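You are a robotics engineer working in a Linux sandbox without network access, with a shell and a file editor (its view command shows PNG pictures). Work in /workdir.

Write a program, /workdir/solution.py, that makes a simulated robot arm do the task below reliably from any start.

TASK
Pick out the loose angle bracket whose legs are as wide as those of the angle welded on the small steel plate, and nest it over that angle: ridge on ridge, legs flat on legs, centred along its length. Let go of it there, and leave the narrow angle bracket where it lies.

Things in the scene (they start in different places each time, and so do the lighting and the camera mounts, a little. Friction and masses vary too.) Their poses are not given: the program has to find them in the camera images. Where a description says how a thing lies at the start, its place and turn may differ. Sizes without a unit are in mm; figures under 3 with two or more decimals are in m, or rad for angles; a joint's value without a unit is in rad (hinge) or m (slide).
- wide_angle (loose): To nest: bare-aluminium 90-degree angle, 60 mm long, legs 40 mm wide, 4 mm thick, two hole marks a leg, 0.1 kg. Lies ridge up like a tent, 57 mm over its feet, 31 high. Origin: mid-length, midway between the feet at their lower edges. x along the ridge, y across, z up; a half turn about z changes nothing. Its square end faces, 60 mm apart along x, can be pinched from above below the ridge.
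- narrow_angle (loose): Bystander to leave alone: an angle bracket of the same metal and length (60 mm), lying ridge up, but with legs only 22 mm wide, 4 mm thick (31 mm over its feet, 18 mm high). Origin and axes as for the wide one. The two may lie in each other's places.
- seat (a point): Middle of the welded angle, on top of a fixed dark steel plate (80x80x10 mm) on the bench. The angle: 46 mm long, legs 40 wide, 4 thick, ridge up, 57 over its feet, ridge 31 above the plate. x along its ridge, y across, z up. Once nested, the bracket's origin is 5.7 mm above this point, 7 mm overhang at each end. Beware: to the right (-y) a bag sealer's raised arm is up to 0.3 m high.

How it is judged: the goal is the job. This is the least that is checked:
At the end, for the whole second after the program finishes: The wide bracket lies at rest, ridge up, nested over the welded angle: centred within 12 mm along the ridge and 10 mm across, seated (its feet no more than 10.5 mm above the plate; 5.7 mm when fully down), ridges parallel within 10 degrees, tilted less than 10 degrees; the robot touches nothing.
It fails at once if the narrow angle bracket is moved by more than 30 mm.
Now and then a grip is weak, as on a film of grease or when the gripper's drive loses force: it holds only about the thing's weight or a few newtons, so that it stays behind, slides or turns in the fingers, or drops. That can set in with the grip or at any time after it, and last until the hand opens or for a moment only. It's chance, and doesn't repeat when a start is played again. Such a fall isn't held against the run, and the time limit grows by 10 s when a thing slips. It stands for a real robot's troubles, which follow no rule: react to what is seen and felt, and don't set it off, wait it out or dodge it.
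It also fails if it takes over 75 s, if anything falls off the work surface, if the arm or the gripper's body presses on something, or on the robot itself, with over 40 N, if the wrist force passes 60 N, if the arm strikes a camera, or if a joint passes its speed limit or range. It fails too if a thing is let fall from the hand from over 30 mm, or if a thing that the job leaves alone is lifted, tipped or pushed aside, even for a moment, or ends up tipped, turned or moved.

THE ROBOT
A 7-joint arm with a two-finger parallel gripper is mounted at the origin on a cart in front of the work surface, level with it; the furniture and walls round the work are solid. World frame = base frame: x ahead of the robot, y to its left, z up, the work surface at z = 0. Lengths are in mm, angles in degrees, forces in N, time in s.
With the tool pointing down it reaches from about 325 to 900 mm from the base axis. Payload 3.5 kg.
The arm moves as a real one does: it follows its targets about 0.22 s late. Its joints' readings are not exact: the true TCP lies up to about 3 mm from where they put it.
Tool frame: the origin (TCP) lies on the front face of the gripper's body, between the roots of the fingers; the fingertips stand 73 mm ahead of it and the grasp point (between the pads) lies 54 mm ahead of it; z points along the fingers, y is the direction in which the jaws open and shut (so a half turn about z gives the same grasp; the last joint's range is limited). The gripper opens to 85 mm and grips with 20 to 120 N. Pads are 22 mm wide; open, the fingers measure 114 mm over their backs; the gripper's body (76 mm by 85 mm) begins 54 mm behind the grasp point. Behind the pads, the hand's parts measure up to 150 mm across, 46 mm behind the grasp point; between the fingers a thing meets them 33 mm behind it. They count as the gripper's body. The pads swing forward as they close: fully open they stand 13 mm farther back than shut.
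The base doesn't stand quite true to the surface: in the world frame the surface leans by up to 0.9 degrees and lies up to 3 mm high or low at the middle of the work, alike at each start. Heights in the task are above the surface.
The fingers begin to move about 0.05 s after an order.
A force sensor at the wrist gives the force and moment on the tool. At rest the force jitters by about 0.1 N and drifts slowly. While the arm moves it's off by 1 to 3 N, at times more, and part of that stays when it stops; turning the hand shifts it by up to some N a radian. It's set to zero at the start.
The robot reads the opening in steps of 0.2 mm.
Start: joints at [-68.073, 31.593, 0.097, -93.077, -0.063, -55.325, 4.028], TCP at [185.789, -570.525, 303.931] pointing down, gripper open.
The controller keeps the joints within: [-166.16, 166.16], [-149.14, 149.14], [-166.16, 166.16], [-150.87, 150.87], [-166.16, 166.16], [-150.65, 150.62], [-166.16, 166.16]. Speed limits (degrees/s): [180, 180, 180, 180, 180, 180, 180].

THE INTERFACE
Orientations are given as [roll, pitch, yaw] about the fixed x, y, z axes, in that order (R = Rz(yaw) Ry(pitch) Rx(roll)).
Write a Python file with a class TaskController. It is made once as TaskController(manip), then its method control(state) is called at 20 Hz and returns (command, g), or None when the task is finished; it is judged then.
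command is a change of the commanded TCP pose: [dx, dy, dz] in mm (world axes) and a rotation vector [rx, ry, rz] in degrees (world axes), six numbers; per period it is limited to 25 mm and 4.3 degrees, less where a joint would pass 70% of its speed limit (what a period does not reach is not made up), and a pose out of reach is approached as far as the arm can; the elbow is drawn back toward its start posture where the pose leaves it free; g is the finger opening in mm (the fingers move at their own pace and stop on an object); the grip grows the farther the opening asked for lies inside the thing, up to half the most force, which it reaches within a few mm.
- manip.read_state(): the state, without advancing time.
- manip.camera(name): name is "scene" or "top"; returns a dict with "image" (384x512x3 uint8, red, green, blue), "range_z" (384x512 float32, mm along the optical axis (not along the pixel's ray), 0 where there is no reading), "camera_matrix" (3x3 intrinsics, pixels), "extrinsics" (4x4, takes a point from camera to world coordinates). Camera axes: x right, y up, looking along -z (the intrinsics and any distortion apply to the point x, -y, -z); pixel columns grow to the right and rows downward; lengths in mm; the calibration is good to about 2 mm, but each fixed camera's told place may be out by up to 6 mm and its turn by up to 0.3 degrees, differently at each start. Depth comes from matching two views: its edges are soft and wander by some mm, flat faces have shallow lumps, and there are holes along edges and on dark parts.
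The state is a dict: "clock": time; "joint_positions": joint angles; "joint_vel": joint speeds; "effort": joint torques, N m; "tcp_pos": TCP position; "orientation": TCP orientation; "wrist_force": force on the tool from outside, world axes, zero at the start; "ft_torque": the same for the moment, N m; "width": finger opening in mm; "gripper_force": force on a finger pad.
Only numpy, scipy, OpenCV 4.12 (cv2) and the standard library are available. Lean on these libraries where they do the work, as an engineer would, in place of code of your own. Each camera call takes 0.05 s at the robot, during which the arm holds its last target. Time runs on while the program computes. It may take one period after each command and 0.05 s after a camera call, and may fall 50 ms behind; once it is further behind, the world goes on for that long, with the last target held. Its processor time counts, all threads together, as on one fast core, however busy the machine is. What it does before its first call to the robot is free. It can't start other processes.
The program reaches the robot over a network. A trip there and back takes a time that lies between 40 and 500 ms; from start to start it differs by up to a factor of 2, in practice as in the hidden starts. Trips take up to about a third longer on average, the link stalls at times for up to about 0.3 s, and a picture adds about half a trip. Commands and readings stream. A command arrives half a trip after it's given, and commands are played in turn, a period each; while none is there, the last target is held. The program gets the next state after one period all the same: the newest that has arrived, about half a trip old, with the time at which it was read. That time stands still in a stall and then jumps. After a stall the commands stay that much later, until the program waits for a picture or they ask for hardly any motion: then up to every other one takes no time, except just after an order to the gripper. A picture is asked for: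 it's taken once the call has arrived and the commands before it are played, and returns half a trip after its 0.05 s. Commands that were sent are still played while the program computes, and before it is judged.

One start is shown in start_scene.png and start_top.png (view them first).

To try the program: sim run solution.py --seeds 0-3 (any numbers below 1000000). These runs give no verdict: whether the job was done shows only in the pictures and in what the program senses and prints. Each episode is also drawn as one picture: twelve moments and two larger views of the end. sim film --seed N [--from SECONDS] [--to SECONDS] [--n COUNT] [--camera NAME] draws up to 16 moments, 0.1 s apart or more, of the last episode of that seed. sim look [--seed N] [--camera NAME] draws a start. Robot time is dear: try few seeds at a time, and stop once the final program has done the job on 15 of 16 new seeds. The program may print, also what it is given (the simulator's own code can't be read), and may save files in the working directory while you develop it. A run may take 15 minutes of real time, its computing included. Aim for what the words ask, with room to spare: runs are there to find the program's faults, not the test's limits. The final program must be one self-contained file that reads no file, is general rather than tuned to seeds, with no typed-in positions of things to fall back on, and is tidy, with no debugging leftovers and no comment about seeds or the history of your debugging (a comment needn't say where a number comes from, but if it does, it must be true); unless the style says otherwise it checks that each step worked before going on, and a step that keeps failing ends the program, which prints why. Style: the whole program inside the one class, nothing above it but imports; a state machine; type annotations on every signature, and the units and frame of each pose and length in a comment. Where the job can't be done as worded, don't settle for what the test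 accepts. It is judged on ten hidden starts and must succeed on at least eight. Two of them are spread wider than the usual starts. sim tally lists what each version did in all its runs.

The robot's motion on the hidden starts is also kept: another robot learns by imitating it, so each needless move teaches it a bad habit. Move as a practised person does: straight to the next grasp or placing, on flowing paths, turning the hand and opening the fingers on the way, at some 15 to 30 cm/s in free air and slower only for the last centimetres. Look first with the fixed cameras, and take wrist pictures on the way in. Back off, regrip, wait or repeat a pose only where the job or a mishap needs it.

View /workdir/start_scene.png

View /workdir/start_top.png

```bash
cd /workdir; ls -la; sim --help; sim run --help; sim look --help; sim film --help; nproc; python3 -c "import matplotlib; print('mpl')"
```

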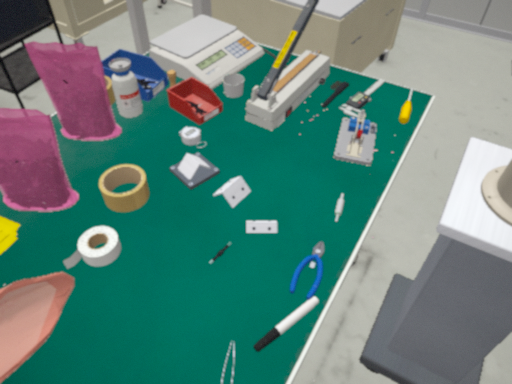

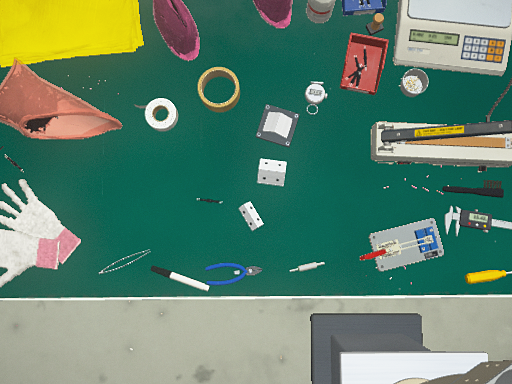

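```text
total 596
drwxr-xr-x  3 agent agent   4096 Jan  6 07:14 .
drwxr-xr-x 23 root  root    4096 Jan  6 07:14 ..
drwxr-xr-x  2 agent agent   4096 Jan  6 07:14 pics
-rw-r--r--  1 agent agent 278478 Jan  1  1970 start_scene.png
-rw-r--r--  1 agent agent 318406 Jan  1  1970 start_top.png
usage: sim [-h] {run,look,film,tally} ...

positional arguments:
  {run,look,film,tally}

options:
  -h, --help            show this help message and exit
usage: sim run [-h] [--seeds SEEDS] [--film] program

positional arguments:
  program

options:
  -h, --help     show this help message and exit
  --seeds SEEDS
  --film
usage: sim look [-h] [--seed SEED] [--camera CAMERA]

options:
  -h, --help       show this help message and exit
  --seed SEED
  --camera CAMERA
usage: sim film [-h] [--seed SEED] [--from START] [--to STOP] [--n N]
                [--camera CAMERA]

options:
  -h, --help       show this help message and exit
  --seed SEED
  --from START
  --to STOP
  --n N
  --camera CAMERA
4
Traceback (most recent call last):
  File "<string>", line 1, in <module>
    import matplotlib; print('mpl')
    ^^^^^^^^^^^^^^^^^
ModuleNotFoundError: No module named 'matplotlib'
```

```bash
cd /workdir; mkdir -p data; cat > probe.py <<'E'
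import numpy as np, pickle, time, os
class TaskController:
    def __init__(s, manip):
        s.m=manip
    def control(s, st):
        print(st)
        d={}
        for k in range(2):
          for n in ('top','scene'):
            d[n+str(k)]=s.m.camera(n); print(n, s.m.read_state()['clock'])
        i=len(os.listdir('/workdir/data'))
        pickle.dump(d,open('/workdir/data/p%d_%d.pkl'%(i,os.getpid()),'wb'))
        return None
E
sim run probe.py --seeds 0-3; ls data pics
```

```text
seed 0: ran (3.08 s)
  peaks (forces smoothed over 0.04 s; joint_speed as a share of its limit): {'wrist_N': 0.3, 'joint_speed': 0.0}
  printed:
    {'clock': 0.0, 'joint_positions': array([-6.80699109e+01,  3.20950465e+01,  1.88333285e-01, -9.33898967e+01,
            4.57791999e-03, -5.53246519e+01,  4.02923022e+00]), 'joint_vel': array([-0.24342296, -0.19238624, -0.22497052,  0.05460612, -0.00284962,
            0.19213805,  0.0166804 ]), 'effort': array([-1.20318011e+00, -6.61501432e+01, -5.91998840e+00,  1.69864455e+01,
           -1.24106093e+00, -9.56444056e-02,  1.12355205e-02]), 'tcp_pos': array([ 185.75735109, -567.4225426 ,  296.76051414]), 'orientation': array([-179.95304998,    0.81473594,  -71.92126803]), 'wrist_force': array([0., 0., 0.]), 'ft_torque': array([-0.00157727, -0.00102024, -0.00237247]), 'gripper_force': 0.0, 'width': 85.47}
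    top 0.3083
    scene 0.7417
    top 1.2083
    scene 1.65
seed 1: ran (3.56 s)
  peaks (forces smoothed over 0.04 s; joint_speed as a share of its limit): {'wrist_N': 0.3, 'joint_speed': 0.0}
  printed:
    {'clock': 0.0, 'joint_positions': array([-6.80690824e+01,  3.20958058e+01,  1.87177887e-01, -9.33907214e+01,
            4.81195729e-03, -5.53224605e+01,  4.02759265e+00]), 'joint_vel': array([-0.22410975, -0.14333758,  0.0270079 ,  0.16886216,  0.01372898,
            0.09188738,  0.05451851]), 'effort': array([-1.20155083e+00, -6.61380198e+01, -5.91416024e+00,  1.70008770e+01,
           -1.23026154e+00, -9.09881661e-02,  1.10457005e-02]), 'tcp_pos': array([ 185.75633584, -567.42312927,  296.74940284]), 'orientation': array([-179.95340469,    0.81410111,  -71.91992439]), 'wrist_force': array([0., 0., 0.]), 'ft_torque': array([ 0.00234117, -0.0053565 ,  0.00158477]), 'gripper_force': 0.0, 'width': 85.47}
    top 0.4
    scene 0.9417
    top 1.525
    scene 2.0917
seed 2: ran (3.4 s)
  peaks (forces smoothed over 0.04 s; joint_speed as a share of its limit): {'wrist_N': 0.3, 'joint_speed': 0.0}
  printed:
    {'clock': 0.0, 'joint_positions': array([-6.80679673e+01,  3.20958341e+01,  1.87710736e-01, -9.33899740e+01,
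            3.91058369e-03, -5.53217959e+01,  4.02814479e+00]), 'joint_vel': array([-0.02901983, -0.09064215, -0.03644139, -0.04167906, -0.00257498,
            0.02449776,  0.01369274]), 'effort': array([-1.20339882e+00, -6.61491477e+01, -5.93227963e+00,  1.69863132e+01,
           -1.23773959e+00, -9.48216069e-02, -1.87786613e-03]), 'tcp_pos': array([ 185.77301036, -567.42944658,  296.7532236 ]), 'orientation': array([-179.95376537,    0.81268802,  -71.91839428]), 'wrist_force': array([0., 0., 0.]), 'ft_torque': array([ 0.00058962,  0.00307607, -0.00167534]), 'gripper_force': 0.0, 'width': 85.47}
    top 0.3583
    scene 0.8833
    top 1.425
    scene 1.9417
seed 3: ran (2.7 s)
  peaks (forces smoothed over 0.04 s; joint_speed as a share of its limit): {'wrist_N': 0.3, 'joint_speed': 0.0}
  printed:
    {'clock': 0.0, 'joint_positions': array([-6.80687708e+01,  3.20956851e+01,  1.86883249e-01, -9.33900681e+01,
            5.92701243e-03, -5.53228971e+01,  4.02840604e+00]), 'joint_vel': array([-0.09795998, -0.06457603, -0.14165389, -0.01092837, -0.06656161,
           -0.08872349, -0.00353056]), 'effort': array([-1.19109040e+00, -6.61439706e+01, -5.92595013e+00,  1.69752415e+01,
           -1.23805477e+00, -8.77848745e-02,  1.35759084e-02]), 'tcp_pos': array([ 185.76168746, -567.423661  ,  296.75370108]), 'orientation': array([-179.95264344,    0.81381925,  -71.92131251]), 'wrist_force': array([0., 0., 0.]), 'ft_torque': array([-0.00155815, -0.00216611, -0.00331236]), 'gripper_force': 0.0, 'width': 85.47}
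    top 0.2417
    scene 0.6
    top 0.95
    scene 1.3
4 run
data:
p0_866.pkl
p1_862.pkl
p2_865.pkl
p3_864.pkl

pics:
```

```bash
cd /workdir; cat > v.py <<'E'
import numpy as np,pickle,glob,cv2
np.set_printoptions(suppress=True,precision=3)
def cloud(c):
    K=c['camera_matrix'];E=c['extrinsics'];z=c['range_z'].astype(float)
    v,u=np.mgrid[:384,:512]
    p=np.stack([(u-K[0,2])/K[0,0]*z,-(v-K[1,2])/K[1,1]*z,-z],-1)
    return p@E[:3,:3].T+E[:3,3]
if __name__=='__main__':
  rows=[];full=[]
  for f in sorted(glob.glob('data/p*.pkl')):
    d=pickle.load(open(f,'rb'))
    for n in('top0','scene0'):
        print(n,d[n].keys(),d[n]['camera_matrix'],d[n]['extrinsics'],sep='\n')
    r=[]
    for n,(x0,y0) in (('top0',(180,80)),('scene0',(130,110))):
        c=d[n];P=cloud(c)
        h=cv2.applyColorMap(np.clip((P[...,2]+10)*4,0,255).astype(np.uint8),cv2.COLORMAP_TURBO);h[c['range_z']==0]=0
        for im in (c['image'][...,::-1],h):
            r.append(cv2.resize(im[y0:y0+170,x0:x0+170],None,fx=2.6,fy=2.6,interpolation=cv2.INTER_NEAREST))
    rows.append(np.hstack(r)); full.append(np.hstack([d['top0']['image'],d['scene0']['image']])[...,::-1])
  cv2.imwrite('a.png',np.vstack(rows));cv2.imwrite('b.png',np.vstack([np.hstack(full[:2]),np.hstack(full[2:])]))
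E
python3 v.py | head -40; ls -R pics
```

View /workdir/a.png

View /workdir/b.png

```text
top0
dict_keys(['image', 'range_z', 'camera_matrix', 'extrinsics'])
[[602.304   0.    261.333]
 [  0.    602.304 181.704]
 [  0.      0.      1.   ]]
[[  -0.012    0.995   -0.097  365.802]
 [  -1.      -0.013   -0.009  316.854]
 [  -0.01     0.097    0.995 1366.756]
 [   0.       0.       0.       1.   ]]
scene0
dict_keys(['image', 'range_z', 'camera_matrix', 'extrinsics'])
[[419.38    0.    250.94 ]
 [  0.    419.38  197.321]
 [  0.      0.      1.   ]]
[[ -0.843   0.4    -0.36  199.826]
 [ -0.538  -0.623   0.568 810.392]
 [  0.003   0.673   0.74  665.352]
 [  0.      0.      0.      1.   ]]
top0
dict_keys(['image', 'range_z', 'camera_matrix', 'extrinsics'])
[[602.304   0.    261.333]
 [  0.    602.304 181.704]
 [  0.      0.      1.   ]]
[[   0.003    0.993   -0.114  364.71 ]
 [  -1.       0.002   -0.004  335.61 ]
 [  -0.004    0.114    0.993 1347.553]
 [   0.       0.       0.       1.   ]]
scene0
dict_keys(['image', 'range_z', 'camera_matrix', 'extrinsics'])
[[419.38    0.    250.94 ]
 [  0.    419.38  197.321]
 [  0.      0.      1.   ]]
[[ -0.877   0.335  -0.344 195.077]
 [ -0.479  -0.655   0.585 799.093]
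 [ -0.029   0.677   0.735 652.376]
 [  0.      0.      0.      1.   ]]
top0
dict_keys(['image', 'range_z', 'camera_matrix', 'extrinsics'])
[[602.304   0.    261.333]
 [  0.    602.304 181.704]
pics:
```

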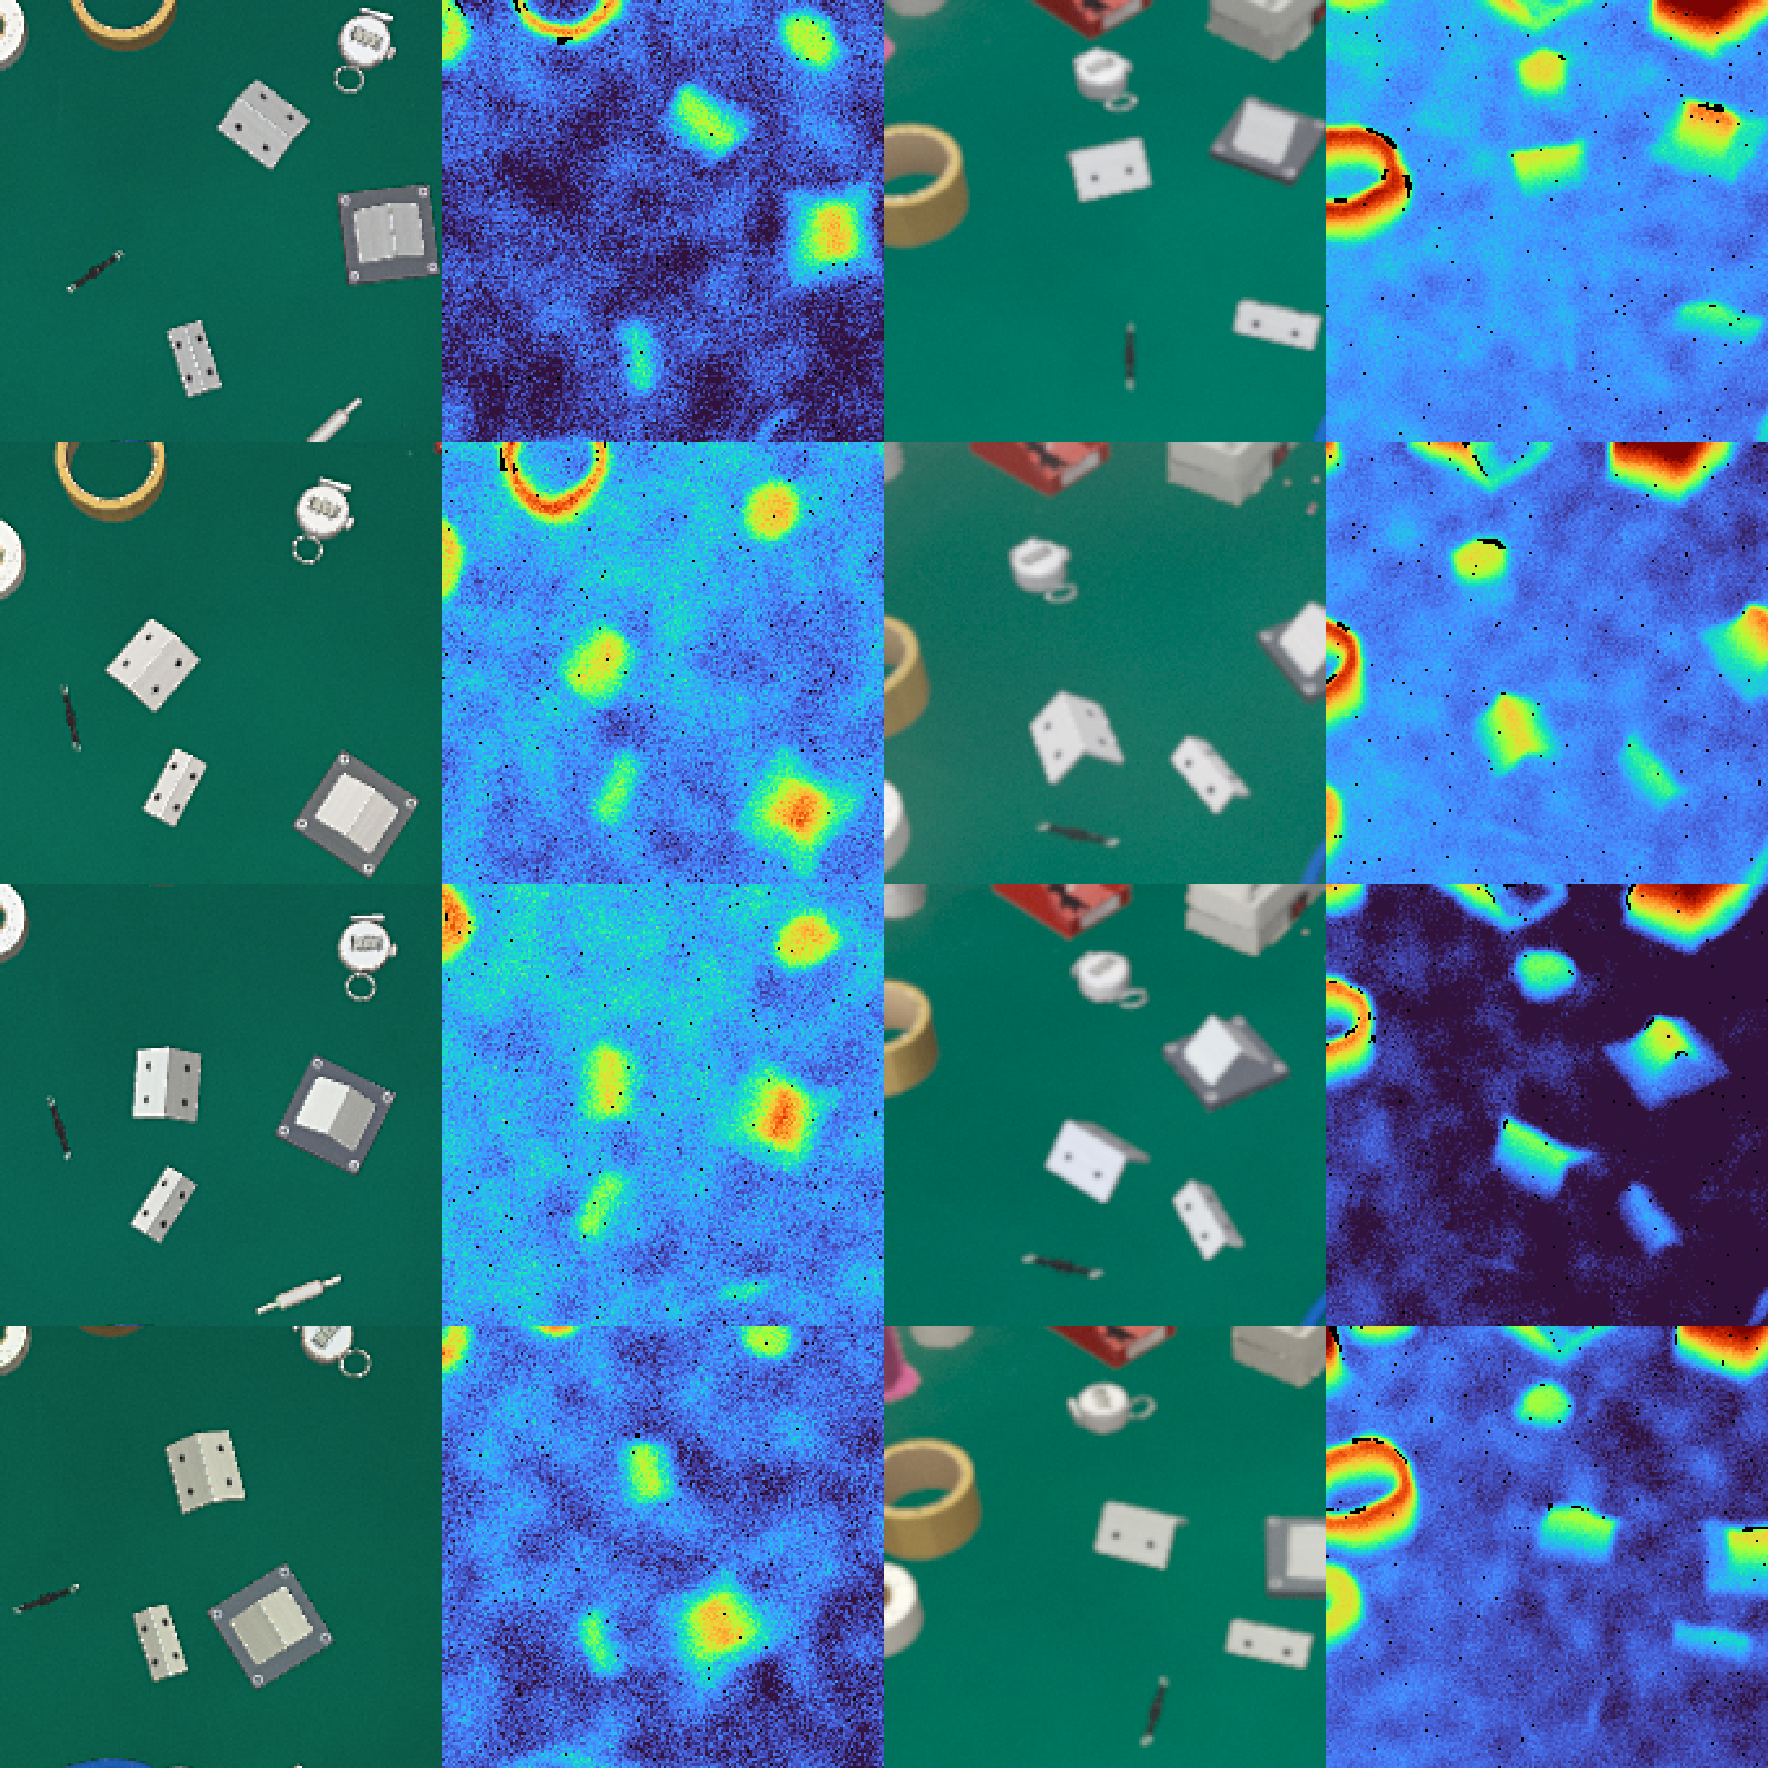

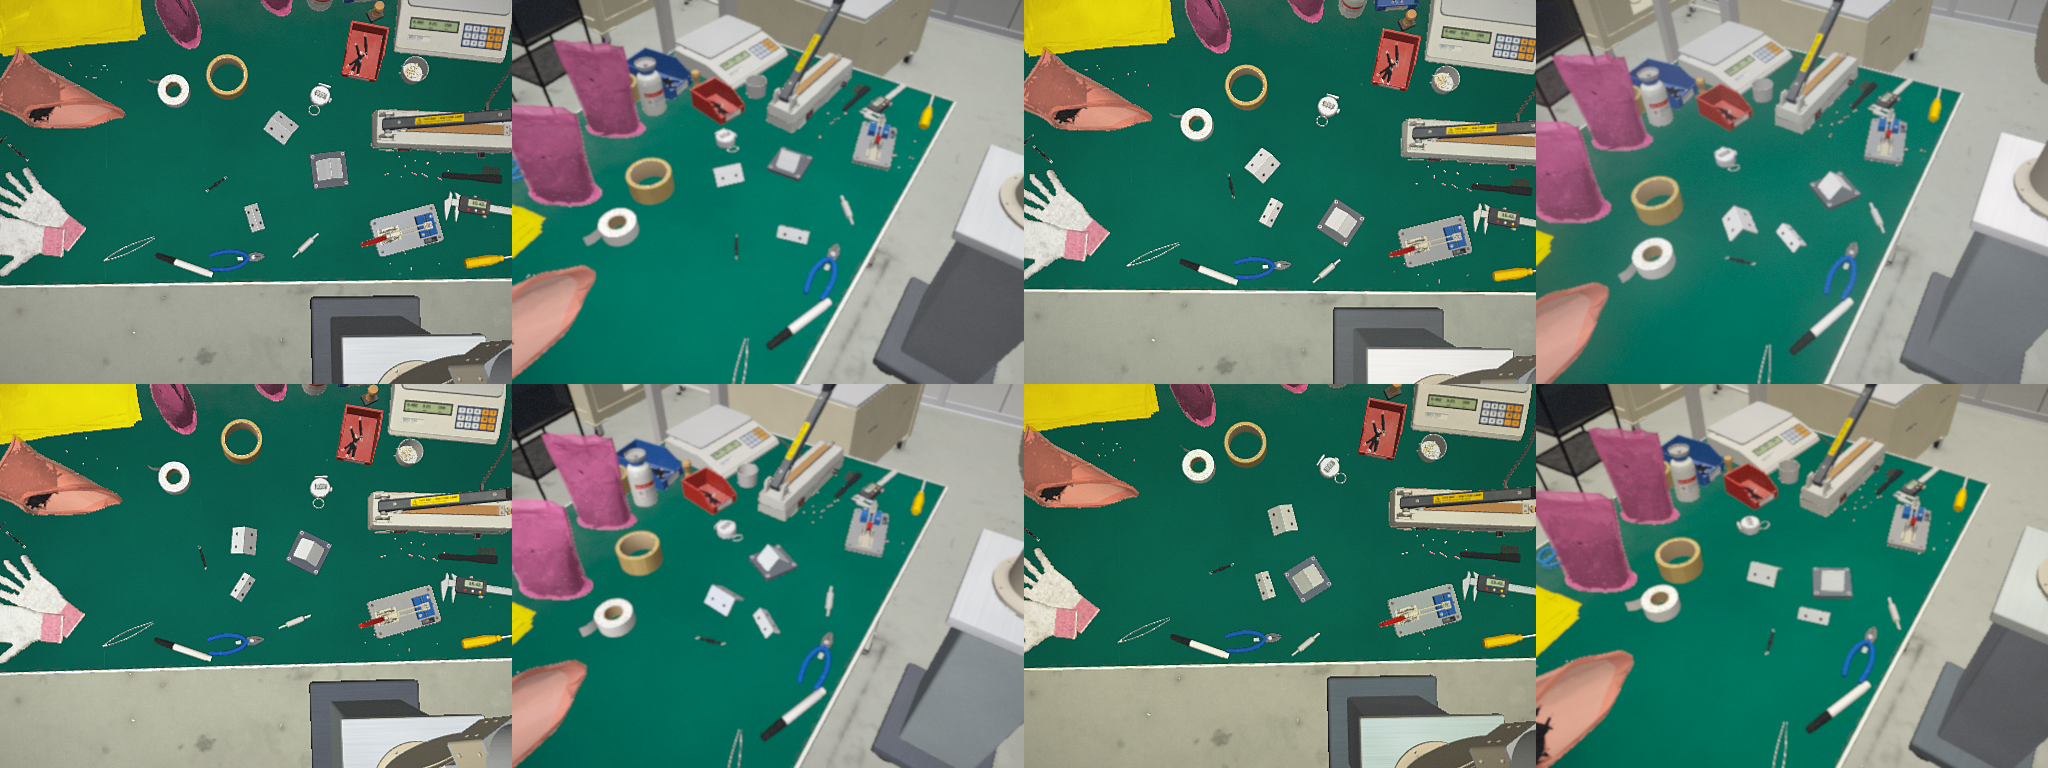

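```bash
cd /workdir; cat > an.py <<'E'
from v import *
def green(im):
    f=im.astype(np.float32); return (f[...,1]-f[...,0])/(f[...,1]+f[...,0]+1)
maps=[]
for f in sorted(glob.glob('data/p*.pkl')):
    d=pickle.load(open(f,'rb'))
    print(f)
    for n in('top0','top1','scene0','scene1'):
        c=d[n];P=cloud(c);g=green(c['image'])
        m=(g>.3)&(c['range_z']>0)&(abs(P[...,2])<25)&(np.hypot(P[...,0]-500,P[...,1]-280)<300)
        m=cv2.erode(m.astype(np.uint8),np.ones((3,3)))>0
        Q=P[m];A=np.c_[Q[:,0]-500,Q[:,1]-280,np.ones(len(Q))]
        w=np.linalg.lstsq(A,Q[:,2],rcond=None)[0]
        print(n,np.degrees(w[:2]),w[2].round(2),np.std(A@w-Q[:,2]).round(2),np.percentile(g[m],[1,50,99]), np.median(c['image'][m],0))
    print(np.std((d['top0']['range_z']-d['top1']['range_z'])[150:250,150:350]))
    H=np.full((350,300),-20.)
    for n in('top0','scene0'):
        c=d[n];P=cloud(c)[c['range_z']>0]
        i=((900-P[:,0])/3).astype(int);j=((600-P[:,1])/3.5).astype(int)
        k=(i>=0)&(i<300)&(j>=0)&(j<350)
        np.maximum.at(H,(j[k],i[k]),P[k,2])
    h=cv2.applyColorMap(np.clip((H.T+20)*.75,0,255).astype(np.uint8),cv2.COLORMAP_TURBO)
    h=cv2.resize(h,(1225,900))
    for x in range(0,900,100): cv2.line(h,(0,900-x),(1225,900-x),(128,128,128));cv2.putText(h,str(x),(0,900-x),0,.5,(255,255,255))
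    for y in range(-600,600,100): cv2.line(h,(600-y,0),(600-y,900),(128,128,128));cv2.putText(h,str(y),(600-y,890),0,.5,(255,255,255))
cv2.imwrite('a.png',h)
E
python3 an.py
```

View /workdir/a.png

```text
data/p0_866.pkl
top0 [0.557 0.134] -5.6 3.74 [0.75  0.806 0.858] [10. 97. 79.]
top1 [0.573 0.162] -5.23 3.67 [0.728 0.806 0.86 ] [10. 97. 79.]
scene0 [0.626 0.18 ] 1.11 1.98 [0.634 0.992 0.992] [  0. 118.  99.]
scene1 [0.656 0.178] 1.08 2.01 [0.617 0.992 0.992] [  0. 118.  99.]
129.60458
data/p1_862.pkl
top0 [0.537 0.352] 1.9 3.64 [0.681 0.807 0.864] [10. 98. 79.]
top1 [0.599 0.273] 1.64 3.55 [0.71  0.807 0.865] [10. 98. 79.]
scene0 [0.295 0.709] -0.64 1.92 [0.414 0.729 0.992] [ 17. 114.  97.]
scene1 [0.307 0.709] -0.68 1.94 [0.415 0.73  0.992] [ 17. 114.  97.]
123.00689
data/p2_865.pkl
top0 [0.614 0.556] 3.07 3.63 [0.705 0.804 0.857] [10. 96. 79.]
top1 [0.735 0.456] 2.99 3.65 [0.698 0.804 0.857] [10. 96. 79.]
scene0 [0.639 0.662] -11.27 2.05 [0.648 0.991 0.991] [  0. 108.  90.]
scene1 [0.565 0.585] -11.16 2.06 [0.64  0.991 0.991] [  0. 108.  90.]
126.881325
data/p3_864.pkl
top0 [0.55  0.461] -2.38 3.65 [0.7   0.798 0.853] [10. 93. 74.]
top1 [0.487 0.522] -2.44 3.62 [0.658 0.798 0.852] [10. 93. 74.]
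scene0 [0.515 0.586] -6.01 2.03 [0.622 0.991 0.992] [  0. 114.  91.]
scene1 [0.508 0.568] -6.01 1.95 [0.643 0.991 0.992] [  0. 114.  91.]
120.54827
```

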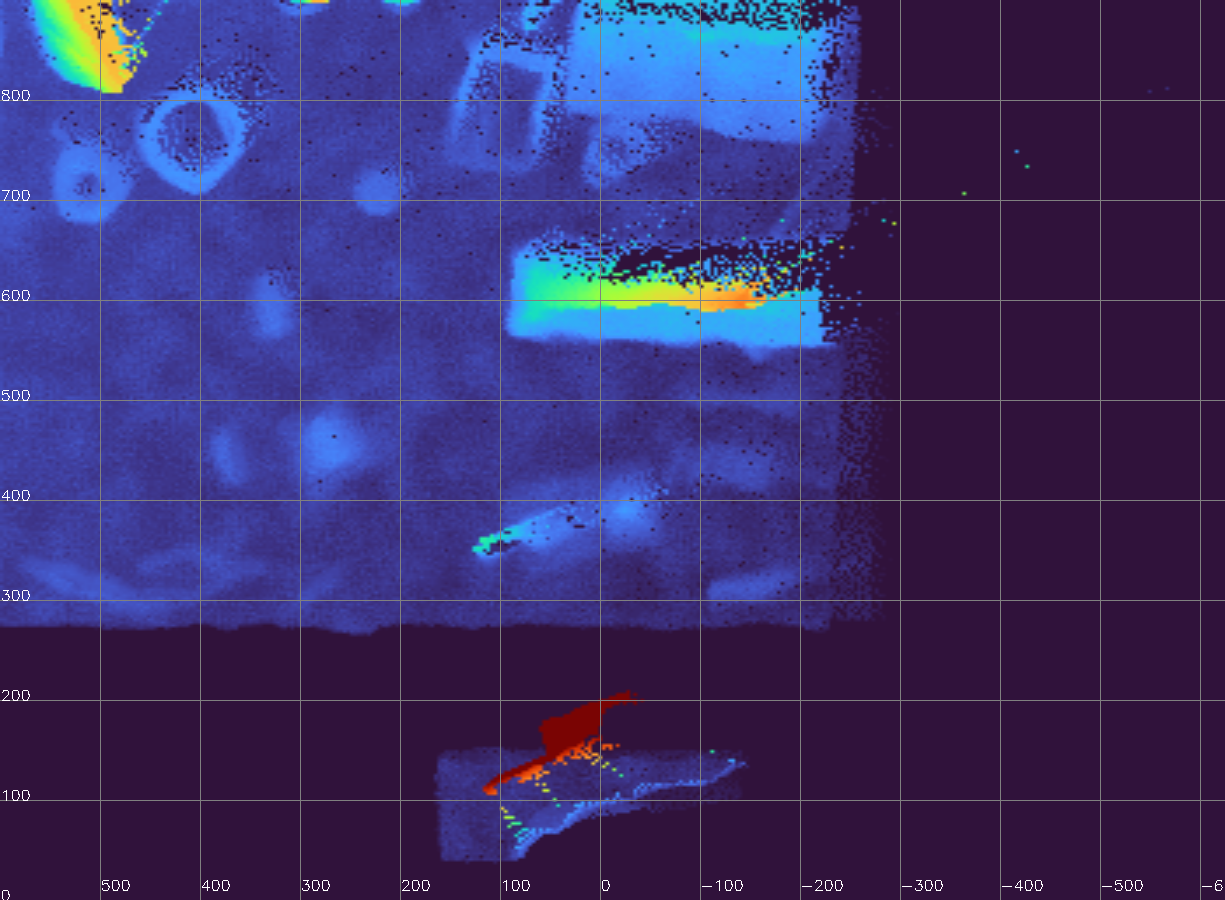

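```bash
cd /workdir; cat > per.py <<'E'
from v import *
from scipy.spatial.transform import Rotation as Rot
def plane(c,P):
    f=c['image'].astype(np.float32);g=(f[...,1]-f[...,0])/(f[...,1]+f[...,0]+1)
    m=(g>.25)&(c['range_z']>0)&(abs(P[...,2])<25)&(np.hypot(P[...,0]-500,P[...,1]-280)<300)
    m=cv2.erode(m.astype(np.uint8),np.ones((3,3)))>0
    Q=P[m];return np.linalg.lstsq(np.c_[Q[:,:2],np.ones(len(Q))],Q[:,2],rcond=None)[0],g
def find(c):
    P=cloud(c);w,g=plane(c,P);H=np.where(c['range_z']>0,P[...,2]-P[...,:2]@w[:2]-w[2],0)
    n,L,S,_=cv2.connectedComponentsWithStats((g<.25).astype(np.uint8));out={}
    o=c['extrinsics'][:3,3]
    for i in range(1,n):
        if not 500<S[i,4]<1600: continue
        m=(L==i)&(c['range_z']>0);Q=P[m];h=H[m]
        Q=o+(Q-o)*((o[2]-(Q[:,:2]@w[:2]+w[2]+12))/(o[2]-Q[:,2]))[:,None]
        (x,y),(a,b),t=cv2.minAreaRect(Q[:,:2].astype(np.float32))
        if len(Q)*5.1/(a*b)<.85: continue
        k='wide' if abs(a-58)<6 and abs(b-58)<6 else 'seat' if abs(a-80)<6 and abs(b-80)<6 else None
        if k:
            best=max((t,t+90),key=lambda t:-np.corrcoef(abs((Q[:,:2]-[x,y])@[-np.sin(np.radians(t)),np.cos(np.radians(t))]),h)[0,1])
            out[k]=np.array([x,y,(best+90)%180-90])
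    return out
if __name__=='__main__':
  for f in sorted(glob.glob('data/p*.pkl')): print(find(pickle.load(open(f,'rb'))['top0']))
E
python3 per.py
cat > ex1.py <<'E'
import sys; sys.path.insert(0,'/workdir')
from per import *
import os
class TaskController:
    def __init__(s,m): s.m=m; s.gen=s.run(); s.log=[]; s.pics={}; s.g=85
    def control(s,st):
        s.st=st
        try: c=next(s.gen)
        except StopIteration:
            pickle.dump(dict(log=s.log,pics=s.pics),open('/workdir/data/e_%d.pkl'%s.id,'wb')); return None
        s.log.append(dict(st,p=s.p.copy(),yaw=s.yaw,g=s.g)); return c,s.g
    def pic(s,k):
        for n in('top','scene'): s.pics[k+n]=s.m.camera(n)
        s.pics[k+'st']=s.m.read_state()
    def go(s,pts,yaw,T):
        pts=np.array([s.p]+list(pts),float);y0=s.yaw;N=int(T*20)
        from scipy.interpolate import BPoly
        B=BPoly(pts[:,None,:],[0,1])
        for i in range(1,N+1):
            u=i/N;u=u**3*(10-15*u+6*u*u);p=B(u);y=y0+(yaw-y0)*u
            d=np.r_[p-s.p,0,0,y-s.yaw];s.p=p;s.yaw=y;yield d
    def wait(s,T):
        for i in range(int(T*20)): yield np.zeros(6)
    def run(s):
        s.p=np.array([185.789,-570.525,303.931]);s.yaw=-72.
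        s.pic('0');o=find(s.pics['0top']);print(o);w,t=o['wide'],o['seat'];s.id=int(w[0])
        yield from s.wait(.3)
        yg=(w[2]+90+60)%180-60
        yp=yg+((t[2]+90-yg)+90)%180-90
        yield from s.go([[450,-300,300],[430,100,300],[w[0],w[1],280],[w[0],w[1],130]],yg,5)
        yield from s.wait(1); s.pic('1')
        off=s.st['tcp_pos']-s.p;print('off',off,s.st['orientation'],yg)
        yield from s.go([np.array([w[0],w[1],80])-off],yg,1.2)
        yield from s.wait(1); s.pic('2');z=s.p[2]
        s.g=50
        yield from s.wait(1.5); s.pic('3');print(s.st)
        yield from s.go([s.p+[0,0,70],np.r_[t[:2]-off[:2],z+80],np.r_[t[:2]-off[:2],z+55]],yp,2)
        yield from s.wait(1); s.pic('4');print('off',s.st['tcp_pos']-s.p,s.st['orientation'],yp)
        yield from s.go([np.r_[s.p[:2],z+30]],yp,1)
        yield from s.wait(1); s.pic('5')
        while s.p[2]>z+10 and s.st['wrist_force'][2]-s.pics['5st']['wrist_force'][2]<3:
            s.p=s.p-[0,0,.15]; yield np.array([0,0,-.15,0,0,0])
        yield from s.wait(1);print(s.p[2]-z,s.st)
        s.g=80
        yield from s.wait(1)
        yield from s.go([s.p+[0,0,70]],yp,1)
        yield from s.wait(1); s.pic('6')
E
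sim run ex1.py --seeds 0-2; ls pics data
```

```text
{'seat': array([523.988, 175.245,   5.618])}
{'wide': array([555.59 , 393.064, -40.753]), 'seat': array([427.585, 219.745,  56.443])}
{'seat': array([529.364, 221.635, -28.583])}
{'wide': array([589.085, 329.313,  12.739]), 'seat': array([454.152, 275.841, -59.18 ])}
seed 0: stopped at 20.80 s: the force at the wrist passed 60 N (20.8 s)
  peaks (forces smoothed over 0.04 s; joint_speed as a share of its limit): {'wrist_N': 60.04, 'joint_speed': 0.28}
  printed:
    {'wide': array([555.59 , 393.064, -40.753]), 'seat': array([427.585, 219.745,  56.443])}
    off [-0.025  0.026 -0.017] [-179.996   -0.004   49.286] 49.247154235839844
    {'clock': 12.5583, 'joint_positions': array([ 35.878,  53.468,   4.872, -87.875,  -6.264, -38.855,  -5.608]), 'joint_vel': array([ 0.591,  0.151, -0.845,  0.476,  1.09 , -0.153, -0.819]), 'effort': array([  3.324, -79.865,  -9.018,  13.161,   0.066,  -0.484,  -0.128]), 'tcp_pos': array([555.987, 393.278,  80.528]), 'orientation': array([179.976,  -0.066,  49.291]), 'wrist_force': array([-8.173, -9.075,  6.026]), 'ft_torque': array([-0.26 ,  0.35 ,  0.113]), 'gripper_force': 64.68805839584093, 'width': 58.17}
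    off [ 0.051 -0.021  0.039] [-179.996   -0.008  -33.527] -33.557430267333984
seed 1: stopped at 22.77 s: the force at the wrist passed 60 N (22.77 s)
  peaks (forces smoothed over 0.04 s; joint_speed as a share of its limit): {'wrist_N': 60.18, 'joint_speed': 0.27}
  printed:
    {'wide': array([589.085, 329.313,  12.739]), 'seat': array([454.152, 275.841, -59.18 ])}
    off [-0.058  0.061 -0.027] [-179.994   -0.01   102.782] 102.73924541473389
    {'clock': 13.2583, 'joint_positions': array([ 29.393,  52.92 ,   5.539, -89.241,  -7.181, -38.12 , -64.369]), 'joint_vel': array([ 0.597,  0.232, -1.222,  0.52 ,  1.569, -0.125, -1.226]), 'effort': array([  3.349, -79.076,  -8.657,  12.921,   0.113,  -0.443,  -0.129]), 'tcp_pos': array([589.557, 329.454,  80.58 ]), 'orientation': array([179.935,  -0.014, 102.784]), 'wrist_force': array([-5.512,  8.138,  6.581]), 'ft_torque': array([0.059, 0.096, 0.099]), 'gripper_force': 64.7910509131907, 'width': 58.17}
    off [ 0.051 -0.036  0.044] [179.999  -0.008  30.849] 30.819536209106445
seed 2: stopped at 1.04 s: the program stopped with an error, or used up its computing time (1.04 s)
  peaks (forces smoothed over 0.04 s; joint_speed as a share of its limit): {'wrist_N': 0.3, 'joint_speed': 0.0}
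  printed:
    Traceback (most recent call last):
      File "/workdir/ex1.py", line 8, in control
        try: c=next(s.gen)
               ~~~~^^^^^^^
      File "/workdir/ex1.py", line 26, in run
        s.pic('0');o=find(s.pics['0top']);print(o);w,t=o['wide'],o['seat'];s.id=int(w[0])
                                                       ~^^^^^^^^
    KeyError: 'wide'
    {'seat': array([529.364, 221.635, -28.583])}
seed 0 drawn, picture: /workdir/pics/film_7_0.png
seed 1 drawn, picture: /workdir/pics/film_7_1.png
3 run
data:
p0_866.pkl
p1_862.pkl
p2_865.pkl
p3_864.pkl

pics:
film_7_0.png
film_7_1.png
```

View /workdir/pics/film_7_0.png

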